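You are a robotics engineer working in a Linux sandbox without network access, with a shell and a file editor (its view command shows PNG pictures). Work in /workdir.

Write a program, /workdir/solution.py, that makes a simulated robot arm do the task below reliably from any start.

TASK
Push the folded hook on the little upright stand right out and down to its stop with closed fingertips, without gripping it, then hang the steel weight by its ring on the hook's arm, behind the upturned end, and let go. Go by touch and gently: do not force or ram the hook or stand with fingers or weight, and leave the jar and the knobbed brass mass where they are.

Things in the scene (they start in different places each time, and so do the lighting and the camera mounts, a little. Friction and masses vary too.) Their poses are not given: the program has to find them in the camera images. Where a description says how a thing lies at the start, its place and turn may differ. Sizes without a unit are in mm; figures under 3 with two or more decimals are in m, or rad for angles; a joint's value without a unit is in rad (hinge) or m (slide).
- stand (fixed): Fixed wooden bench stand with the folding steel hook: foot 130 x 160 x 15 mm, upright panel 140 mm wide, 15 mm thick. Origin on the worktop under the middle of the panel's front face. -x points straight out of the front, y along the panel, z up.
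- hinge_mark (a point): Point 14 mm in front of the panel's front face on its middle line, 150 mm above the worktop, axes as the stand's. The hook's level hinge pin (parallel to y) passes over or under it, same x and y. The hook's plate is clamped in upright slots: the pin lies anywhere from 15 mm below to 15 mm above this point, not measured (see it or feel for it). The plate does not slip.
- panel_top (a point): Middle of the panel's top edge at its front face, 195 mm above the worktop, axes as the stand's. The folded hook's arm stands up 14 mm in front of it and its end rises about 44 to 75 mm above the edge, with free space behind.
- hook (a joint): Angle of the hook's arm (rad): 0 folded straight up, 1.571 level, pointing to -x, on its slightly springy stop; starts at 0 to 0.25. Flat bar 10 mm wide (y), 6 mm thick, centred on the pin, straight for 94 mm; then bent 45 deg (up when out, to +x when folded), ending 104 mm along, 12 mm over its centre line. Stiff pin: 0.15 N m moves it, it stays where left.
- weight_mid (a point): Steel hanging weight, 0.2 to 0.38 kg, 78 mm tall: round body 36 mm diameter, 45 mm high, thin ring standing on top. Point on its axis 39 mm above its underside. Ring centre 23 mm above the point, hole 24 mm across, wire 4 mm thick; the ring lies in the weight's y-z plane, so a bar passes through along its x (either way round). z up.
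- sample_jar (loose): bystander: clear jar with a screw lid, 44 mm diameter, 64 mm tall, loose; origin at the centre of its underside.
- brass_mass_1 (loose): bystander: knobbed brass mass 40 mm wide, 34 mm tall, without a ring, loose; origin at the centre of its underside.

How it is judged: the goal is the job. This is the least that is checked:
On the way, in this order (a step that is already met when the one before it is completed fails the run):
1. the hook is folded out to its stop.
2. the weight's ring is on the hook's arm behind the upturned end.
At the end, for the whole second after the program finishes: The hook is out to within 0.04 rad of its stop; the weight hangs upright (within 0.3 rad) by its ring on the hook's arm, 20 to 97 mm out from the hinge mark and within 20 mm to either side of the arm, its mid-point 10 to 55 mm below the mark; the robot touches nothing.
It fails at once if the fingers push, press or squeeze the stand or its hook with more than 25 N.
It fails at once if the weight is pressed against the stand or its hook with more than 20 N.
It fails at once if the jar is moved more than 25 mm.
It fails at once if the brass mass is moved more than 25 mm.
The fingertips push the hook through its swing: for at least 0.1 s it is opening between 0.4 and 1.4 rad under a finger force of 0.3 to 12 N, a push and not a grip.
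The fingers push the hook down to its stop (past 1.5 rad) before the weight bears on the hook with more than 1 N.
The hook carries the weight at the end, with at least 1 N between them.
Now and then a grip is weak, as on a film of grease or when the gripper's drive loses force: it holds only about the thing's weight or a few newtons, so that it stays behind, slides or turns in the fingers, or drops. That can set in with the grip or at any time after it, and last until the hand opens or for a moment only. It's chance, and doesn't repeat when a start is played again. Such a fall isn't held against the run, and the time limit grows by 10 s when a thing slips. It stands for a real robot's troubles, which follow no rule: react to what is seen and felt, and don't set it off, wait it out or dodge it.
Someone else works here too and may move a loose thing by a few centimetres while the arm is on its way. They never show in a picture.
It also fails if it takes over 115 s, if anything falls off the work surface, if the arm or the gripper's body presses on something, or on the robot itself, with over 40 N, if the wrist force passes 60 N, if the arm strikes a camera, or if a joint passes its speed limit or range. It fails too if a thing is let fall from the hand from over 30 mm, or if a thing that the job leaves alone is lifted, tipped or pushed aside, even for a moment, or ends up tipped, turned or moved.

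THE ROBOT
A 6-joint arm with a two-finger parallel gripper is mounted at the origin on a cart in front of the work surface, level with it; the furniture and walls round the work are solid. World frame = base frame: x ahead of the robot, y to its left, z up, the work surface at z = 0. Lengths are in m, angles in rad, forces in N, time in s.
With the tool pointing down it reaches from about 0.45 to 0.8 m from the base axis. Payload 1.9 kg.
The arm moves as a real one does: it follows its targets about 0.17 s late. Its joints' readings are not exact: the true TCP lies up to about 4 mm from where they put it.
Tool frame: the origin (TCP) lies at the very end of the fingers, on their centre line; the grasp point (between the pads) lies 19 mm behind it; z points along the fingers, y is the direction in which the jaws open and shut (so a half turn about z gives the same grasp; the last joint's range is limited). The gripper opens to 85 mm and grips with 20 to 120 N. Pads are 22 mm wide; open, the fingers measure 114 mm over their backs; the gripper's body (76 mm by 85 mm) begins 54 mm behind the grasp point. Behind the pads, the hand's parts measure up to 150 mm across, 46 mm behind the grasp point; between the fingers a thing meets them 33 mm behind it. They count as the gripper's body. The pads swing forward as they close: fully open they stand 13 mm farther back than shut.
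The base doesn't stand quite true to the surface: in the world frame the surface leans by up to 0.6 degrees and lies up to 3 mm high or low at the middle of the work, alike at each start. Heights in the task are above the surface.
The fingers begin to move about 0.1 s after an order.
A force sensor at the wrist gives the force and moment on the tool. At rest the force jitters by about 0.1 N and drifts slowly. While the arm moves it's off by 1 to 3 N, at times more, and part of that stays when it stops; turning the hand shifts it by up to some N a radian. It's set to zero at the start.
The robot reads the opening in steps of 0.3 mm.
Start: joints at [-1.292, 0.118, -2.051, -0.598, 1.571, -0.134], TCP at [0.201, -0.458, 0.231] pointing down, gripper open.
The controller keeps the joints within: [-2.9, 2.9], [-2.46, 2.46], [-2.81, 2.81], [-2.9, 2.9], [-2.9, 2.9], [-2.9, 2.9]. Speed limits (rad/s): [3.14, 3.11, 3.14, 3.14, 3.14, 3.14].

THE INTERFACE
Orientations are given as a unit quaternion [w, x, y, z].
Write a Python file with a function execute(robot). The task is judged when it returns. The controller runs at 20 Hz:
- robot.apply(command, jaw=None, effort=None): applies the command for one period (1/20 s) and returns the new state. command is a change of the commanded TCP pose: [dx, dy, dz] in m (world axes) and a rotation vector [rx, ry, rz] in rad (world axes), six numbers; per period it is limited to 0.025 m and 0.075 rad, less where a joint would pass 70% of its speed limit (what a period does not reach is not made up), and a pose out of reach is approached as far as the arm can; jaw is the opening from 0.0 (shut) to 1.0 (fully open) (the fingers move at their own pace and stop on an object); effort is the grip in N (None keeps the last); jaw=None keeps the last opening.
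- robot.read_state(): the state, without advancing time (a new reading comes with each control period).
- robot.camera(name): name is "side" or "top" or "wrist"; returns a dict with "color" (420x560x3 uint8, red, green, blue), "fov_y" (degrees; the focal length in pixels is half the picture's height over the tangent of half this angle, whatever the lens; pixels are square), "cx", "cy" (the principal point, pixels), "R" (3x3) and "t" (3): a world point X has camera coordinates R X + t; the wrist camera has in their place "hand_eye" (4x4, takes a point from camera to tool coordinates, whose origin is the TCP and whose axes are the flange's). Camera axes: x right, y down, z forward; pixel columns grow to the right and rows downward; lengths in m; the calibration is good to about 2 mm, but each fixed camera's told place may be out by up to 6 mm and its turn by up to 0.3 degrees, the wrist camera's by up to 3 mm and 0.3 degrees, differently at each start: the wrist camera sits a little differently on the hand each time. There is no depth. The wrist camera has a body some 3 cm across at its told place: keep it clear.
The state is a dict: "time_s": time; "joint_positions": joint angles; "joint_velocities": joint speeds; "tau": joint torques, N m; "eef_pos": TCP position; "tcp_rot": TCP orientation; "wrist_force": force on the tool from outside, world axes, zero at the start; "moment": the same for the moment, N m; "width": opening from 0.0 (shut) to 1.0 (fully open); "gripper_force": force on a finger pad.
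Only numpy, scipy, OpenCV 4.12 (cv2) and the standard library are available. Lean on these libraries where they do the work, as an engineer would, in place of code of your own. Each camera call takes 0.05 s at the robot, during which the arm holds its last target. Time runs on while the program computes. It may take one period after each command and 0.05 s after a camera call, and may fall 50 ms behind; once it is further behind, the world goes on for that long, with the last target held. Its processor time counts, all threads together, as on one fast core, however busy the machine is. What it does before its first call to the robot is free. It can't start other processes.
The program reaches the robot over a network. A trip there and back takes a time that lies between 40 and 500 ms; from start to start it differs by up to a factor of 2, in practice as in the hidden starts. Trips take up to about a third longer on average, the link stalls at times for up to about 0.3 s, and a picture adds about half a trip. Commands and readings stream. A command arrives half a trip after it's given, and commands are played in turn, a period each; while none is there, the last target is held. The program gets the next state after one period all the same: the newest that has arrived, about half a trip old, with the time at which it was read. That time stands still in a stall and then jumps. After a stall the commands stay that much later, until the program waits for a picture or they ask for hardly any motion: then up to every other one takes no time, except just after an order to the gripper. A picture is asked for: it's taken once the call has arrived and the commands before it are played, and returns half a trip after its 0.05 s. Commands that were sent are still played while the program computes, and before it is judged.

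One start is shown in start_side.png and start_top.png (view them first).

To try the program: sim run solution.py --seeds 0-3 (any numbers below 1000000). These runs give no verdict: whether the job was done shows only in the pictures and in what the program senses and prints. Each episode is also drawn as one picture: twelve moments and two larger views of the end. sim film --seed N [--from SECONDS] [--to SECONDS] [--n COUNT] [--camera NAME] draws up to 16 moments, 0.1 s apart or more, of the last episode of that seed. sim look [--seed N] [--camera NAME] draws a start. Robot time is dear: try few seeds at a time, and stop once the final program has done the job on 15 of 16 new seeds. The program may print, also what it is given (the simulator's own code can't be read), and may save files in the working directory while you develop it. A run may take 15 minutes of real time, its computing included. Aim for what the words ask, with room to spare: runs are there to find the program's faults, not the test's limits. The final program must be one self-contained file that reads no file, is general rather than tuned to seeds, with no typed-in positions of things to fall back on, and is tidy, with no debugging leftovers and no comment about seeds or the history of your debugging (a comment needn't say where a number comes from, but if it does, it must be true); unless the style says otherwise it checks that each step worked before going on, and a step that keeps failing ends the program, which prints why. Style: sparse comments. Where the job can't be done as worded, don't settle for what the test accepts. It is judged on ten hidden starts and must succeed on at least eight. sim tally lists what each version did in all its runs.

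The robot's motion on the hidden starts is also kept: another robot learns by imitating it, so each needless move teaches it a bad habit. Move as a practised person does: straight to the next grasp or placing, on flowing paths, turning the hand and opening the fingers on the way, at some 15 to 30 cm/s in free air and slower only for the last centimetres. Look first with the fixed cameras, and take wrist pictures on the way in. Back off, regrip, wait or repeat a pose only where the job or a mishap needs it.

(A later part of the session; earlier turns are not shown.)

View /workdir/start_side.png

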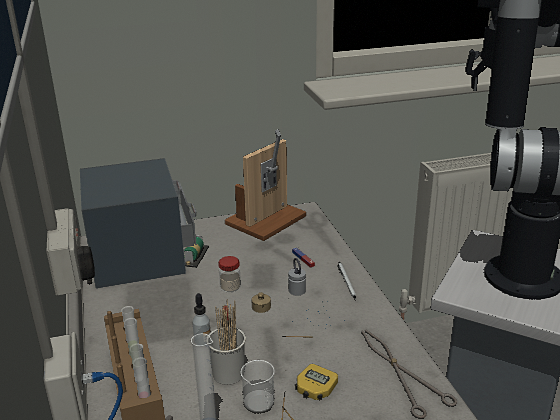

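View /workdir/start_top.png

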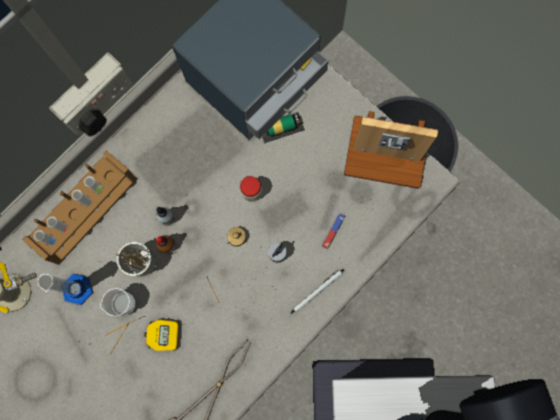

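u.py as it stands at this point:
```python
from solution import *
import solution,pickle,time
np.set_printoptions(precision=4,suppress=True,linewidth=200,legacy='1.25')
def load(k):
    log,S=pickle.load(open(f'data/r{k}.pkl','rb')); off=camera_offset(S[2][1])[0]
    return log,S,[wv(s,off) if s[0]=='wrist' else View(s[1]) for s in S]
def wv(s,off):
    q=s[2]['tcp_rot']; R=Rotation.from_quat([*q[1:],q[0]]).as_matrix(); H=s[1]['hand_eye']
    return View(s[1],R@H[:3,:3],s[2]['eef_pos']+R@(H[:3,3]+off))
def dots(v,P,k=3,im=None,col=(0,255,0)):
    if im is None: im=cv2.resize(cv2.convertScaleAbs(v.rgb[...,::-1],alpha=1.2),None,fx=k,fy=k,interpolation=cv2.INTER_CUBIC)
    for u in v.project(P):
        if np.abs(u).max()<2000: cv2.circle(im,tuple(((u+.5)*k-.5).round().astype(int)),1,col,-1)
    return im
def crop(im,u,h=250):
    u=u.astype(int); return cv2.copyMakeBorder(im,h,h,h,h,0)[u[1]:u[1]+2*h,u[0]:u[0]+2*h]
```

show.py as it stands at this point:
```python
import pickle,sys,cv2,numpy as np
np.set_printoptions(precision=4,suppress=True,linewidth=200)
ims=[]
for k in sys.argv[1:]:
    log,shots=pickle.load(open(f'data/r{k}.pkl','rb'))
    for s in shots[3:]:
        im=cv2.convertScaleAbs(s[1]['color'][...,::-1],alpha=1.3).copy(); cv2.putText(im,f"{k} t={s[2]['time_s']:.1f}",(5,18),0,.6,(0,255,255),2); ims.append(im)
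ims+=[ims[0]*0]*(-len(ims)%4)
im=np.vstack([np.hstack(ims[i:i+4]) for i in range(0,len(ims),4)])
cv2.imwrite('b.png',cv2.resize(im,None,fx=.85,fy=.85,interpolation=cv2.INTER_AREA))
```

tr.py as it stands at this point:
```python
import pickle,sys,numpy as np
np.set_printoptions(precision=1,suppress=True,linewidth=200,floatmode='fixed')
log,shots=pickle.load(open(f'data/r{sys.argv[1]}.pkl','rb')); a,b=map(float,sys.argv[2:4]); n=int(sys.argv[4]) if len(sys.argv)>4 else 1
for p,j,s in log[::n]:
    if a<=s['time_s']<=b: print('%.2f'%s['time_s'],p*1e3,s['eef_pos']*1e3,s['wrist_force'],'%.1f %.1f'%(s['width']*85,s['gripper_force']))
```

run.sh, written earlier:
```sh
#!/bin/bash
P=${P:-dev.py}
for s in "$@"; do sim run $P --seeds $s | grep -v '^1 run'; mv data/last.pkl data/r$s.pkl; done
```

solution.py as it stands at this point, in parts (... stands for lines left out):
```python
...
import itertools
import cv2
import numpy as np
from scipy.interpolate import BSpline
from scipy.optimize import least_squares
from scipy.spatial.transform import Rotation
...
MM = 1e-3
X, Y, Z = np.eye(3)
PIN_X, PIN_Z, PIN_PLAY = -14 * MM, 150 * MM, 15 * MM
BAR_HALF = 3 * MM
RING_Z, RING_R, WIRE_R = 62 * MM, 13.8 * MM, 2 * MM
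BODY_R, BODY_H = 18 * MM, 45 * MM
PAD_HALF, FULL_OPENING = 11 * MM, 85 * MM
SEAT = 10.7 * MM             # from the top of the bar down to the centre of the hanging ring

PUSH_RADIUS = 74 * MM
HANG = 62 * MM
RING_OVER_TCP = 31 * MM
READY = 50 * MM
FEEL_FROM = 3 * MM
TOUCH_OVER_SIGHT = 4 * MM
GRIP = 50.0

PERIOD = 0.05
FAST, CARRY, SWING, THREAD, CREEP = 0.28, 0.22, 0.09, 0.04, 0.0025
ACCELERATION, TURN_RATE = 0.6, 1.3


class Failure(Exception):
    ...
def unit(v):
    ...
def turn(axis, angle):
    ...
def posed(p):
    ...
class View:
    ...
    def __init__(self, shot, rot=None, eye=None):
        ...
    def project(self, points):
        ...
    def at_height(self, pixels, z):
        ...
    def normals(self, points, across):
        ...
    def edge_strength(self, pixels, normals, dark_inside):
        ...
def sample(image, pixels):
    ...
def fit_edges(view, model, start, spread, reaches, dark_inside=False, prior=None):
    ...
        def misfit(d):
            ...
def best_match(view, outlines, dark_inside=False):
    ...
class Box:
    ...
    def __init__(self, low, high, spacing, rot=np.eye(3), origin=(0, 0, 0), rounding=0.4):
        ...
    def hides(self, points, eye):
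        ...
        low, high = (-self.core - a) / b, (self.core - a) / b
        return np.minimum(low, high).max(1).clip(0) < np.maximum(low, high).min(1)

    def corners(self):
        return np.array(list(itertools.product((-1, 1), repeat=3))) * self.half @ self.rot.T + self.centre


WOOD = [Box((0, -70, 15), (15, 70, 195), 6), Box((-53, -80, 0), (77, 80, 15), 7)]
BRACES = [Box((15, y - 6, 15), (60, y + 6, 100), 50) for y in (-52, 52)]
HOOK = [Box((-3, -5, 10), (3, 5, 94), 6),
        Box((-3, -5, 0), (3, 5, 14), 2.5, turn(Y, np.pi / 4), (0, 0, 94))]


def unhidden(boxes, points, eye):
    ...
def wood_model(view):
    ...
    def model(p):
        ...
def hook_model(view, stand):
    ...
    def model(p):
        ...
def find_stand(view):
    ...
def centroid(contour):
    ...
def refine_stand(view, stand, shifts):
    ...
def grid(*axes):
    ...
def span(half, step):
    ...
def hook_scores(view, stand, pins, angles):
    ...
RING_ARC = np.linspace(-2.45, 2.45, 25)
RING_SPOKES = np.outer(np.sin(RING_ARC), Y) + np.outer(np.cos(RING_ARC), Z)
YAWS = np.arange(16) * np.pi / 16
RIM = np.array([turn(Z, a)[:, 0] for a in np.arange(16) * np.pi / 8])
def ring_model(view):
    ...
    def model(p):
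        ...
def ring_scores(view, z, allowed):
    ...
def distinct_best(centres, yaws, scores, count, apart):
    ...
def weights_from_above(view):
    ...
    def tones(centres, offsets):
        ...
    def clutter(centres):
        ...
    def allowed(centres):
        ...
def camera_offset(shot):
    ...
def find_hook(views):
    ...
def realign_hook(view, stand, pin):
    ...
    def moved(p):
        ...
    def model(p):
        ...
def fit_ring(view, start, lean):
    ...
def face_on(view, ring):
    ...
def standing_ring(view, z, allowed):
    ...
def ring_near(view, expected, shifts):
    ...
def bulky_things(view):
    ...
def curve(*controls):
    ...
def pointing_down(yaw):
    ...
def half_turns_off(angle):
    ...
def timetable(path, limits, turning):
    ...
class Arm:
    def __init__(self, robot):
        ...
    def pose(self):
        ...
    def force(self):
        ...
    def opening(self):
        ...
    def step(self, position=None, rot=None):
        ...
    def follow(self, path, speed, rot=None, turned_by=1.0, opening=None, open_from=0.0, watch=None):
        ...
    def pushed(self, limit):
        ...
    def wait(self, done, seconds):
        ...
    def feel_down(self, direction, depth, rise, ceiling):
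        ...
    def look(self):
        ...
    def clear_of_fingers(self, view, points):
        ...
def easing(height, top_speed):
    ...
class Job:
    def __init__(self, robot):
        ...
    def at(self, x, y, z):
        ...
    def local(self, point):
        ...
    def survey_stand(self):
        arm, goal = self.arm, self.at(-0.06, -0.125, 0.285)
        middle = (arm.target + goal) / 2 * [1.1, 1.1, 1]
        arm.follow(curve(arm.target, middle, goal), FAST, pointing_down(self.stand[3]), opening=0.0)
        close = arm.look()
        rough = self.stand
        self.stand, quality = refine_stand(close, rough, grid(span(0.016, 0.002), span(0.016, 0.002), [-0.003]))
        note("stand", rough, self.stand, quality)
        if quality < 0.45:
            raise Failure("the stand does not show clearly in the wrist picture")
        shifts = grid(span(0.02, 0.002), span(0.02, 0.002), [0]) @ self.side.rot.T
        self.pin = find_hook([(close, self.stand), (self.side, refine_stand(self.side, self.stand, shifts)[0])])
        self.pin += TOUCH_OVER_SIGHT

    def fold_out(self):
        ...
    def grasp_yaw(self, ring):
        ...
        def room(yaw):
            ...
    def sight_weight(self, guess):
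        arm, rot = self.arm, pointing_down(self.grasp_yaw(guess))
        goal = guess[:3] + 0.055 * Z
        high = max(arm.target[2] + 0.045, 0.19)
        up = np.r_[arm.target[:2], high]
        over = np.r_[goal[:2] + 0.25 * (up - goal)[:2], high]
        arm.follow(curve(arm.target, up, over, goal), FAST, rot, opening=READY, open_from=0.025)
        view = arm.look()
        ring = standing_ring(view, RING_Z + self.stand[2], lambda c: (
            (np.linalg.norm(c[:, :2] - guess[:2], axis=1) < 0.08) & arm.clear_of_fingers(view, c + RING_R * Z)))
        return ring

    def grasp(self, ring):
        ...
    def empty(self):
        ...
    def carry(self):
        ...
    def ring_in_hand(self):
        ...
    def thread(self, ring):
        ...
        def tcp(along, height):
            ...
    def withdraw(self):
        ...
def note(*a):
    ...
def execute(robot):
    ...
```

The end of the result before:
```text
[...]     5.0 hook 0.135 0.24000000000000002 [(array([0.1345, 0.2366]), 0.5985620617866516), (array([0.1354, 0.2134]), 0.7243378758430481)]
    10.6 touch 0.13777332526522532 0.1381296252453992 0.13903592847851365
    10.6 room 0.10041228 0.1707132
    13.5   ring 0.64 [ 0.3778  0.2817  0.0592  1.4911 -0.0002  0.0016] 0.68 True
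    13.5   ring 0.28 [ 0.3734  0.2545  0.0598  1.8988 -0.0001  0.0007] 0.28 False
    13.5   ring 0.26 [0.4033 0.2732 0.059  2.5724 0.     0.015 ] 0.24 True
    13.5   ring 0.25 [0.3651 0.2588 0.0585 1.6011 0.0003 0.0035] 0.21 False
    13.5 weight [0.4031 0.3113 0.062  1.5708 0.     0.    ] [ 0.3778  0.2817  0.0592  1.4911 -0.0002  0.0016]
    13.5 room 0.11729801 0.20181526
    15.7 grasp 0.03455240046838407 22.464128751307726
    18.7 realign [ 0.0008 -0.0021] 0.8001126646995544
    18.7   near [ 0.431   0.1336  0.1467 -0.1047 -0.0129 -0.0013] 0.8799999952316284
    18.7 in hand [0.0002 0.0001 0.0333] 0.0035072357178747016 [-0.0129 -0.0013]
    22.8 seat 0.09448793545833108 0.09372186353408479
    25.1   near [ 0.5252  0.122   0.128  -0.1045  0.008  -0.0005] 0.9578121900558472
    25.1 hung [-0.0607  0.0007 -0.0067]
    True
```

```bash
cd /workdir; cat > t8.py <<'E'
from u import *
solution.note=lambda *a:None
T={0:.15939,1:.14472,2:.15314,3:.13786,4:.15344,5:.13708,6:.16462,7:.14434,8:.16117,9:.15631,10:.15042,11:.1398,12:.14607,13:.13777}
L={k:load(k) for k in T}
def run(rnd,sc,verbose=False):
  solution.WOOD[:]=[Box((0,-70,15),(15,70,195),6,rounding=rnd),Box((-53,-80,0),(77,80,15),7,rounding=rnd)]
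  out=[]
  for k,(log,S,V) in L.items():
    f=V[3].focal; V[3].focal=f*sc
    r=find_stand(V[0]); st,q=refine_stand(V[3],r,grid(span(.016,.002),span(.016,.002),[-.003]))
    ss=refine_stand(V[1],st,grid(span(.02,.002),span(.02,.002),[0])@V[1].rot.T)[0]
    pin=find_hook([(V[3],st),(V[1],ss)])
    pw=find_hook([(V[3],st)]); ps=find_hook([(V[1],ss)])
    V[3].focal=f
    o,R=posed(st); e=(o+R@[PIN_X-.074,0,pin+.003])[2]; e0=o[2]+pin+.003
    st2=realign_hook(V[5],st,pin+T[k]-e); d=(st2-st)[:3]@R
    out.append([T[k]-e,T[k]-e0,T[k]-e+pin-pw,T[k]-e+pin-ps,d[0],d[1],q/1e3,st[2],st[4],st[5],camera_offset(S[2][1])[0][2]])
  out=np.array(out)*1e3
  if verbose: print(out.round(1))
  print(rnd,sc,out.mean(0).round(2),out.std(0).round(2))
run(.4,1,True);run(.8,1);run(1.1,1);run(.4,.99);run(.7,.99,True)
E
OMP_NUM_THREADS=1 python3 t8.py
```

```text
[[ 4.5  4.9  5.5  3.2  1.4 -4.   0.9 -3.5  4.   5.  -0.2]
 [ 5.7  5.7  5.8  4.3  0.9 -2.9  0.9 -4.8  4.3  0.7 -0.7]
 [ 4.4  4.7  3.5  5.1  0.  -2.4  0.9 -4.8  4.8  3.  -1.5]
 [ 4.3  4.4  5.1  3.4  1.4 -3.3  0.9 -3.8  5.6  1.9 -0.2]
 [ 2.3  3.   1.3  3.1  4.  -2.1  0.9 -3.7 10.4  7.2 -3.6]
 [ 1.7  2.1  4.1  0.9  1.1 -3.7  1.  -2.1 -0.8  5.1 -2.9]
 [ 4.1  4.4  5.4  1.   0.7 -3.6  0.9 -2.5  1.3  3.3  1. ]
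 [ 2.8  3.5  5.4  1.   4.  -2.   0.9 -3.6  1.2  7.9 -0.2]
 [ 7.3  7.3  6.9  0.8  0.8 -2.6  0.9 -1.8 -3.8 -0.6 -0.4]
 [ 4.3  4.   4.9  0.9  2.  -2.1  0.9 -1.7  2.7 -3.2 -1. ]
 [ 1.9  2.2  4.   0.3  1.8 -3.   0.9 -2.4  6.3  4.2 -2.6]
 [ 0.7  1.4  1.3 -0.4  0.5 -1.2  0.9 -4.6  5.4  8.3 -2.2]
 [ 2.5  2.9  4.6  1.1  1.1 -2.9  0.9 -2.   4.   4.   0.3]
 [ 3.6  3.7  4.2  3.7  0.8 -2.1  0.9 -3.9  3.   0.3 -0.2]]
0.4 1 [ 3.58  3.88  4.44  2.03  1.45 -2.71  0.89 -3.24  3.46  3.37 -1.03] [1.68 1.49 1.54 1.65 1.15 0.75 0.03 1.08 3.27 3.2  1.28]
0.8 1 [ 0.8   1.17  1.42 -0.56  1.04 -1.53  0.88  0.04  7.24  4.23 -1.03] [1.73 1.67 1.4  1.39 0.63 0.59 0.03 1.09 3.41 2.91 1.28]
1.1 1 [-1.7  -1.25 -1.28 -2.27  0.94 -0.51  0.84  2.16 11.15  5.3  -1.03] [1.07 0.96 1.31 1.38 1.18 0.45 0.03 0.88 3.36 2.36 1.28]
0.4 0.99 [ 1.66  1.72  2.39 -0.68  0.64 -2.63  0.89 -0.17  4.14  0.81 -1.03] [2.12 1.95 1.65 1.8  1.32 0.8  0.03 1.18 3.38 3.07 1.28]
[[-0.2  0.1  1.1 -1.7  0.4 -2.8  0.9  2.3  7.2  3.2 -0.2]
 [ 2.2  2.1  2.  -1.   2.1 -2.1  0.9  1.2  7.5 -1.2 -0.7]
 [-0.5 -0.4 -0.4 -1.  -1.  -1.3  0.9  2.   7.   1.  -1.5]
 [-1.2 -1.2  0.4 -3.4  0.3 -2.3  0.9  2.6  8.8 -0.4 -0.2]
 [-2.  -1.7 -2.4 -1.9  1.5 -0.7  0.9  2.1 13.   3.8 -3.6]
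 [-2.5 -2.1 -2.4 -4.1  0.1 -2.4  0.9  3.3  5.1  4.2 -2.9]
 [ 1.7  1.9  1.6 -3.4 -0.5 -2.7  0.9  2.8  5.2  2.9  1. ]
 [ 0.5  1.   0.3 -4.4  2.9 -1.1  0.9  2.9  3.5  4.9 -0.2]
 [ 1.3  1.1  2.4 -3.9  0.1 -1.3  0.8  4.   2.1 -2.8 -0.4]
 [ 0.3 -0.   0.2 -3.  -1.8 -1.4  0.9  3.9  6.  -4.  -1. ]
 [-2.4 -2.3 -0.8 -3.9  0.9 -1.4  0.9  2.8 12.2  1.2 -2.6]
 [-3.8 -3.1 -2.6 -5.2 -0.5 -0.6  0.9  1.1  7.6  7.2 -2.2]
 [-4.2 -4.   0.3 -3.9  1.1 -2.   0.9  3.8  6.5  2.3  0.3]
 [-2.7 -2.7 -1.8 -3.6 -0.4 -1.3  0.9  3.7  4.4 -0.5 -0.2]]
0.7 0.99 [-0.95 -0.82 -0.15 -3.17  0.37 -1.67  0.88  2.75  6.86  1.55 -1.03] [1.95 1.85 1.6  1.25 1.2  0.67 0.03 0.91 2.9  3.   1.28]
```

```bash
cd /workdir; sed -i '$d' t8.py; echo 'run(.9,1);run(1.,1,True);run(1.2,1)' >> t8.py; OMP_NUM_THREADS=1 python3 t8.py
python3 - <<'E'
s=open('solution.py').read()
s=s.replace("(15, 70, 195), 6)","(15, 70, 195), 6, rounding=1.0)").replace("(77, 80, 15), 7)","(77, 80, 15), 7, rounding=1.0)")
s=s.replace("\nTOUCH_OVER_SIGHT = 4 * MM","").replace("\n        self.pin += TOUCH_OVER_SIGHT","").replace("span(0.016, 0.002), [-0.003])","span(0.016, 0.002), [0])").replace("RING_Z + self.stand[2]","RING_Z")
open('solution.py','w').write(s)
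E
cat > t9.py <<'E'
from u import *
# kinematics from logged joints
Q=[];P=[];R=[]
for f in ['ex0','ex1','r1','r7','r5']:
    for e in pickle.load(open(f'data/{f}.pkl','rb'))[0][::6]:
        s=e[-1]; Q.append(s['joint_positions']);P.append(s['eef_pos']);R.append(Rotation.from_quat(np.roll(s['tcp_rot'],-1)).as_matrix())
Q,P,R=map(np.array,(Q,P,R))
c,s=np.cos(Q[:,0]),np.sin(Q[:,0]); r=P[:,0]*c+P[:,1]*s; l=-P[:,0]*s+P[:,1]*c
a2=Q[:,1];a3=a2-Q[:,2];a4=a3+Q[:,3]; zr=R[:,0,2]*c+R[:,1,2]*s
A=np.vstack([np.c_[np.sin(a2),np.sin(a3),np.sin(a4),zr,0*r,0*r+1],np.c_[np.cos(a2),np.cos(a3),np.cos(a4),R[:,2,2],0*r+1,0*r]])
x=np.linalg.lstsq(A,np.r_[r,P[:,2]],rcond=None)[0]; print(x,np.abs(A@x-np.r_[r,P[:,2]]).max(),l.mean(),l.std(),Q.min(0),Q.max(0))
E
python3 t9.py; ./run.sh 14 15 16 17 18 19 20 21 22 23| grep -E "^seed.*(ran|stop)|peaks|touch|hung|seat|FAIL|DROP|Stop"
```

```text
0.9 1 [ 0.2   0.63  0.5  -1.38  0.87 -1.23  0.87  0.85  8.12  4.88 -1.03] [1.51 1.47 1.47 1.34 0.83 0.66 0.03 1.01 3.45 2.98 1.28]
[[-0.4  0.2  1.4 -1.8  0.9 -2.2  0.8  2.3  8.3  6.8 -0.2]
 [ 0.5  0.7 -0.4  0.7  2.7 -0.6  0.8 -0.2 14.1  2.8 -0.7]
 [ 0.4  0.8 -0.4  0.9  0.4 -0.7  0.9  0.2  8.6  4.5 -1.5]
 [-0.6 -0.3  0.7 -1.3  1.  -1.8  0.8  1.7  9.   3.  -0.2]
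 [-1.2 -0.6 -1.8 -1.1  2.1 -0.2  0.9  1.3 13.1  7.5 -3.6]
 [-2.2 -1.5 -1.7 -2.3  0.7 -1.   0.9  1.8 11.4  8.2 -2.9]
 [ 0.3  0.9  1.4 -2.6  0.4 -1.8  0.9  1.9  7.8  6.9  1. ]
 [-0.8 -0.3  2.8 -2.5  1.8 -1.1  0.8  1.   3.   5.7 -0.2]
 [-0.9 -0.5 -0.  -1.4  0.3 -0.   0.8  1.6  9.1  3.8 -0.4]
 [-0.4 -0.4 -0.1 -2.7 -1.2 -0.6  0.9  3.4  8.3 -0.9 -1. ]
 [-2.  -1.7 -1.3 -2.6  1.7 -0.6  0.8  1.6 14.3  3.7 -2.6]
 [-3.1 -2.3 -1.6 -4.   0.1 -0.3  0.9  0.4  7.9  8.3 -2.2]
 [-1.5 -1.1 -0.4 -2.8  1.8 -1.2  0.8  2.7  9.4  5.5  0.3]
 [-1.1 -0.8 -2.  -1.8  0.3 -0.6  0.8  2.   7.1  3.4 -0.2]]
1.0 1 [-0.93 -0.5  -0.25 -1.8   0.93 -0.9   0.86  1.55  9.38  4.95 -1.03] [1.   0.93 1.37 1.28 0.97 0.62 0.03 0.94 2.9  2.46 1.28]
1.2 1 [-2.07 -1.68 -1.52 -2.6   0.74 -0.38  0.82  2.73 10.95  4.54 -1.03] [0.98 0.87 1.41 1.4  1.05 0.55 0.05 0.9  3.2  2.85 1.28]
[ 0.357   0.2901  0.2138  0.2236  0.2636 -0.    ] 9.992007221626409e-16 0.06693444378379658 0.001323957876539944 [-1.292  -0.0913 -2.4846 -1.3699  1.5678 -2.4394] [ 0.6084  0.9846 -1.3594 -0.2446  1.6252  2.177 ]
seed 14: ran (27.1 s, 0.38 s of it while the program computed)
  peaks (forces smoothed over 0.04 s; joint_speed as a share of its limit): {'wrist_N': 10.75, 'joint_speed': 0.24}
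    10.9 touch 0.15413110991678663 0.15527618910307955 0.14998374811383763
    23.2 seat 0.11352462662995434 0.11280936000901659
    25.6 hung [-0.0615  0.0003 -0.0085]
seed 15: ran (28.27 s, 0.27 s of it while the program computed)
  peaks (forces smoothed over 0.04 s; joint_speed as a share of its limit): {'wrist_N': 11.03, 'joint_speed': 0.24}
    11.9 touch 0.15265600139003904 0.1544884796401308 0.14883068002666383
    24.4 seat 0.11202786412033226 0.11139780399287214
    26.8 hung [-0.0614  0.0007 -0.0076]
seed 16: ran (29.67 s, 0.24 s of it while the program computed)
  peaks (forces smoothed over 0.04 s; joint_speed as a share of its limit): {'wrist_N': 11.02, 'joint_speed': 0.37}; upsets: ['weight was moved 20 mm at 8.3 s']
    11.9 touch 0.15378761031719823 0.15570220586877706 0.1501916785077389
    25.6 seat 0.1178048138948424 0.1178050860112961
    28.2 hung [-0.0618  0.0002 -0.0088]
seed 17: ran (25.26 s, 0.3 s of it while the program computed)
  peaks (forces smoothed over 0.04 s; joint_speed as a share of its limit): {'wrist_N': 10.26, 'joint_speed': 0.29}
    11.1 touch 0.14135651347587794 0.1438809916517607 0.13802411266758918
    21.7 seat 0.09909803105501638 0.09800559751749136
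    23.8 hung [-0.0611  0.0004 -0.0077]
seed 18: ran (26.44 s, 0.26 s of it while the program computed)
  peaks (forces smoothed over 0.04 s; joint_speed as a share of its limit): {'wrist_N': 9.84, 'joint_speed': 0.24}; upsets: ['weight was moved 35 mm at 12.5 s']
    10.9 touch 0.16428605229588758 0.1656844376603031 0.16011657900316895
    22.9 seat 0.12150782046871092 0.12111826144329299
    25.0 hung [-0.0613  0.0008 -0.0077]
seed 19: ran (25.67 s, 0.25 s of it while the program computed)
  peaks (forces smoothed over 0.04 s; joint_speed as a share of its limit): {'wrist_N': 9.82, 'joint_speed': 0.5}
    10.5 touch 0.14480281621587196 0.14508509145148488 0.14153416853154543
    22.2 seat 0.10298977828375158 0.10255245027673288
    24.2 hung [-0.0616  0.0008 -0.0089]
seed 20: ran (25.75 s, 0.28 s of it while the program computed)
  peaks (forces smoothed over 0.04 s; joint_speed as a share of its limit): {'wrist_N': 10.74, 'joint_speed': 0.34}; upsets: ['weight was moved 26 mm at 12.4 s']
    11.2 touch 0.14749029476636788 0.14919967255085656 0.14392697060904483
    22.1 seat 0.10505053531398091 0.10347302859044229
    24.3 hung [-0.0625  0.001  -0.0087]
seed 21: ran (27.95 s, 0.26 s of it while the program computed)
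  peaks (forces smoothed over 0.04 s; joint_speed as a share of its limit): {'wrist_N': 11.62, 'joint_speed': 0.23}
    11.6 touch 0.15424720619706225 0.15379984856614642 0.15108627220980775
    23.8 seat 0.1105559409034263 0.11032956584139209
    26.4 hung [-0.0615  0.0005 -0.0082]
seed 22: ran (27.97 s, 0.27 s of it while the program computed)
  peaks (forces smoothed over 0.04 s; joint_speed as a share of its limit): {'wrist_N': 11.34, 'joint_speed': 0.25}
    11.6 touch 0.14868774463205336 0.14974530000356087 0.1454453216533411
    23.9 seat 0.10559219625448071 0.10488890883083445
    26.5 hung [-0.0619 -0.0003 -0.0095]
seed 23: ran (25.77 s, 0.39 s of it while the program computed)
  peaks (forces smoothed over 0.04 s; joint_speed as a share of its limit): {'wrist_N': 10.78, 'joint_speed': 0.42}; upsets: ['weight was moved 27 mm at 11.7 s']
    10.6 touch 0.15494071554833178 0.15576717087765657 0.14976839460921892
    22.1 seat 0.11169077494235369 0.1115508991422828
    24.3 hung [-0.0617  0.0007 -0.0085]
```

```bash
cd /workdir; python3 - <<'E'
import pickle,numpy as np
for k in range(24):
    log,S=pickle.load(open(f'data/r{k}.pkl','rb'))
    g=np.array([e[2]['gripper_force'] for e in log]); w=np.array([e[2]['width']*85 for e in log]); j=np.array([e[1] for e in log]); t=np.array([e[2]['time_s'] for e in log]); F=np.array([e[2]['wrist_force'] for e in log])
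    i=np.nonzero((g>45)&(w>20))[0]; a,b=i[0],np.nonzero(j==0)[0][-1]
    print(k,'%.1f-%.1f'%(t[a],t[b]),'gmin %.1f wmin %.1f'%(g[a:b].min(),w[a:b].min()),'grasp Fz max %.1f'%F[a-10:a+20,2].max(),'thread |F| %.1f'%np.linalg.norm(F[b-70:b+15]-F[b-75],axis=1).max())
E
python3 show.py 16 13 20; python3 tr.py 16 16 22 2
```

View /workdir/b.png

```text
0 13.6-19.2 gmin 49.5 wmin 33.5 grasp Fz max 7.2 thread |F| 4.7
1 16.0-24.2 gmin 49.4 wmin 33.2 grasp Fz max 4.7 thread |F| 8.6
2 16.9-24.4 gmin 49.4 wmin 33.0 grasp Fz max 12.6 thread |F| 10.4
3 17.1-24.7 gmin 49.5 wmin 33.5 grasp Fz max 12.4 thread |F| 9.2
4 18.1-25.5 gmin 48.8 wmin 33.5 grasp Fz max 19.0 thread |F| 9.6
5 18.1-26.4 gmin 49.4 wmin 33.2 grasp Fz max 4.3 thread |F| 7.5
6 16.2-23.7 gmin 49.0 wmin 33.2 grasp Fz max 11.1 thread |F| 9.5
7 17.4-25.5 gmin 49.5 wmin 33.2 grasp Fz max 12.8 thread |F| 9.5
8 16.0-23.5 gmin 49.3 wmin 33.2 grasp Fz max 15.9 thread |F| 13.0
9 16.6-23.1 gmin 47.8 wmin 33.2 grasp Fz max 10.8 thread |F| 5.4
10 15.5-22.5 gmin 49.1 wmin 33.2 grasp Fz max 8.0 thread |F| 9.5
11 16.4-23.2 gmin 49.0 wmin 33.2 grasp Fz max 9.2 thread |F| 9.7
12 15.2-21.5 gmin 48.4 wmin 33.5 grasp Fz max 21.1 thread |F| 9.3
13 15.7-22.8 gmin 49.7 wmin 33.2 grasp Fz max 15.5 thread |F| 10.2
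14 15.6-23.2 gmin 48.7 wmin 33.0 grasp Fz max 10.8 thread |F| 10.9
15 17.0-24.4 gmin 48.9 wmin 33.0 grasp Fz max 8.1 thread |F| 11.5
16 17.7-25.6 gmin 18.7 wmin 32.7 grasp Fz max 12.3 thread |F| 9.9
17 15.4-21.7 gmin 46.5 wmin 33.2 grasp Fz max 17.5 thread |F| 7.2
18 15.8-22.9 gmin 49.4 wmin 33.2 grasp Fz max 6.9 thread |F| 8.3
19 15.3-22.2 gmin 49.3 wmin 33.2 grasp Fz max 12.5 thread |F| 10.7
20 16.1-22.1 gmin 47.0 wmin 33.2 grasp Fz max 18.5 thread |F| 3.5
21 16.5-23.8 gmin 49.5 wmin 33.5 grasp Fz max 6.6 thread |F| 12.0
22 16.6-23.9 gmin 47.5 wmin 33.2 grasp Fz max 18.1 thread |F| 12.3
23 15.3-22.1 gmin 49.4 wmin 33.2 grasp Fz max 12.8 thread |F| 9.1
16.00 [467.6 221.4  93.4] [448.4 223.0 117.5] [ 0.1 -0.0  0.1] 50.1 0.0
16.09 [468.0 221.4  80.4] [448.4 223.0 117.4] [-0.3  0.4  0.3] 50.1 0.0
16.17 [468.0 221.4  66.5] [448.3 223.0 116.5] [-0.2  0.7  0.4] 50.1 0.0
16.24 [468.0 221.4  55.6] [449.0 223.2 113.9] [-1.1 -0.1 -0.0] 50.1 0.0
16.34 [468.0 221.4  47.1] [455.1 224.2 109.1] [-0.3 -0.2  0.3] 50.1 0.0
16.50 [468.0 221.4  40.5] [464.4 223.5  94.9] [0.2 0.8 0.4] 50.1 0.0
16.60 [468.0 221.4  35.4] [466.9 223.5  83.0] [-0.5  0.5  0.7] 50.1 0.0
16.70 [468.0 221.4  31.4] [468.7 223.9  70.7] [0.2 0.1 0.3] 50.1 0.0
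16.77 [468.0 221.4  29.3] [468.4 223.7  62.1] [ 0.5 -0.0 -0.1] 50.1 0.0
16.90 [468.0 221.4  29.3] [468.4 223.5  52.1] [-0.4 -0.0  0.2] 50.1 0.0
16.98 [468.0 221.4  29.3] [468.3 222.9  46.1] [-0.7  0.5 -0.0] 50.1 0.0
17.07 [468.0 221.4  29.3] [468.1 222.2  40.4] [ 0.2  0.5 -0.1] 50.1 0.0
17.18 [468.0 221.4  29.3] [468.1 221.7  35.4] [-0.2  0.5  0.0] 50.1 0.0
17.27 [468.0 221.4  29.3] [468.1 221.4  32.0] [-0.3  0.2 -0.0] 50.1 0.0
17.37 [468.0 221.4  29.3] [468.0 221.2  30.3] [-0.3  0.8  0.4] 50.1 0.0
17.51 [468.0 221.4  29.3] [468.2 221.2  30.2] [-0.2  0.3  0.4] 50.1 0.0
17.59 [468.0 221.4  29.3] [468.2 221.2  30.2] [-0.1  0.4  0.3] 50.1 0.0
17.68 [468.0 221.4  29.3] [468.2 221.2  30.1] [0.1 0.7 0.3] 38.0 0.0
17.78 [468.0 221.4  30.5] [468.6 221.3  30.5] [-0.9  0.2  4.6] 33.2 48.3
17.88 [467.9 221.3  36.1] [468.6 221.3  30.5] [-0.9  0.2  4.7] 33.2 48.3
17.99 [467.8 221.1  46.5] [468.6 221.3  30.5] [-1.0  0.3  4.5] 33.2 48.3
18.07 [467.4 220.6  57.2] [468.6 221.3  30.5] [-0.9  0.2  4.4] 33.2 48.3
18.18 [466.9 219.9  67.9] [468.6 221.3  30.5] [-1.0  0.3  4.7] 33.2 48.3
18.23 [466.1 218.7  78.6] [468.6 221.3  30.5] [-1.1  0.2  4.2] 33.2 48.3
18.32 [465.0 217.2  89.2] [468.0 221.1  30.6] [ 1.1  0.6 -0.7] 33.2 48.5
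18.48 [463.6 215.1  99.6] [466.2 220.5  38.2] [-0.5  0.5 -2.8] 33.2 48.7
18.52 [461.6 212.4 109.9] [466.6 220.6  43.6] [-0.3  0.4 -2.0] 33.2 48.7
18.70 [459.1 208.8 119.7] [467.0 219.8  63.0] [ 0.2  0.0 -2.2] 33.2 48.7
18.78 [455.8 204.2 128.8] [466.5 219.1  71.9] [-0.2 -0.4 -2.9] 33.2 48.7
18.87 [451.6 198.2 136.6] [465.8 218.1  80.8] [-0.2 -0.0 -2.6] 33.2 48.7
18.97 [446.5 190.9 142.5] [465.4 216.9  90.6] [-0.3 -0.0 -1.9] 33.2 48.7
19.07 [440.6 182.5 145.9] [463.7 215.1  97.9] [-0.9  0.6 -3.6] 33.2 48.7
19.18 [434.5 173.8 146.8] [461.8 212.7 106.8] [ 0.5 -0.1 -3.2] 33.2 48.7
19.27 [428.8 164.6 146.8] [459.7 209.4 116.8] [-0.3 -0.1 -2.3] 33.2 48.7
19.32 [423.9 155.1 146.4] [458.3 207.4 121.6] [-0.0  0.6 -2.3] 33.2 48.7
19.43 [419.9 145.2 145.5] [454.9 202.5 130.4] [ 1.2  1.4 -2.0] 33.0 47.6
19.55 [416.8 135.0 144.0] [449.4 194.5 139.5] [ 1.4 -0.0 -1.7] 32.7 50.1
19.70 [414.8 124.6 142.1] [441.1 182.7 145.7] [ 0.9  0.1 -2.7] 32.7 50.0
19.76 [413.9 114.1 139.7] [437.3 177.6 146.4] [ 0.5  0.5 -2.1] 32.7 50.0
19.88 [414.0 103.8 136.9] [429.2 166.9 145.7] [-0.9  0.0 -2.9] 32.7 50.0
19.99 [415.0  93.6 133.7] [423.5 155.9 145.4] [ 0.3  0.5 -3.0] 32.7 50.1
20.09 [416.7  84.7 130.6] [419.4 146.1 144.6] [-0.0  0.6 -2.1] 32.7 50.1
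20.18 [417.5  81.1 129.2] [416.4 136.9 143.4] [ 0.0  1.1 -2.9] 32.7 50.1
20.28 [417.6  80.9 129.1] [414.2 126.7 141.6] [ 0.1  0.5 -2.3] 32.7 50.1
20.38 [417.6  80.9 129.1] [413.1 117.2 139.6] [ 0.1 -0.1 -2.1] 32.7 50.0
20.46 [417.6  80.9 129.1] [413.1 108.7 138.5] [ 0.5  0.8 -2.7] 32.7 50.0
20.52 [417.6  80.9 129.1] [413.8 102.7 137.8] [ 0.4  0.0 -1.6] 32.7 50.1
20.60 [417.6  80.9 129.1] [415.2  94.4 135.5] [ 0.7 -0.4 -1.8] 32.7 50.1
20.78 [417.6  80.9 129.1] [416.9  82.8 130.2] [ 0.2  0.1 -2.7] 32.7 50.0
21.46 [420.6  80.7 129.6] [417.7  80.7 129.7] [-0.2 -0.1 -2.0] 32.7 50.1
21.57 [429.5  80.2 130.8] [417.7  80.6 129.7] [-0.3  0.1 -2.3] 32.7 50.1
21.72 [440.2  79.7 132.2] [417.7  80.6 129.7] [-0.1  0.1 -2.2] 32.7 50.1
21.81 [448.1  79.3 133.1] [417.6  80.6 129.7] [-0.1  0.1 -2.1] 32.7 50.1
21.89 [454.1  79.0 133.7] [417.6  80.6 129.6] [-0.3  0.1 -2.0] 32.7 50.1
21.99 [458.5  78.7 134.0] [418.5  80.5 129.2] [-1.1 -0.2 -2.6] 32.7 50.0
```

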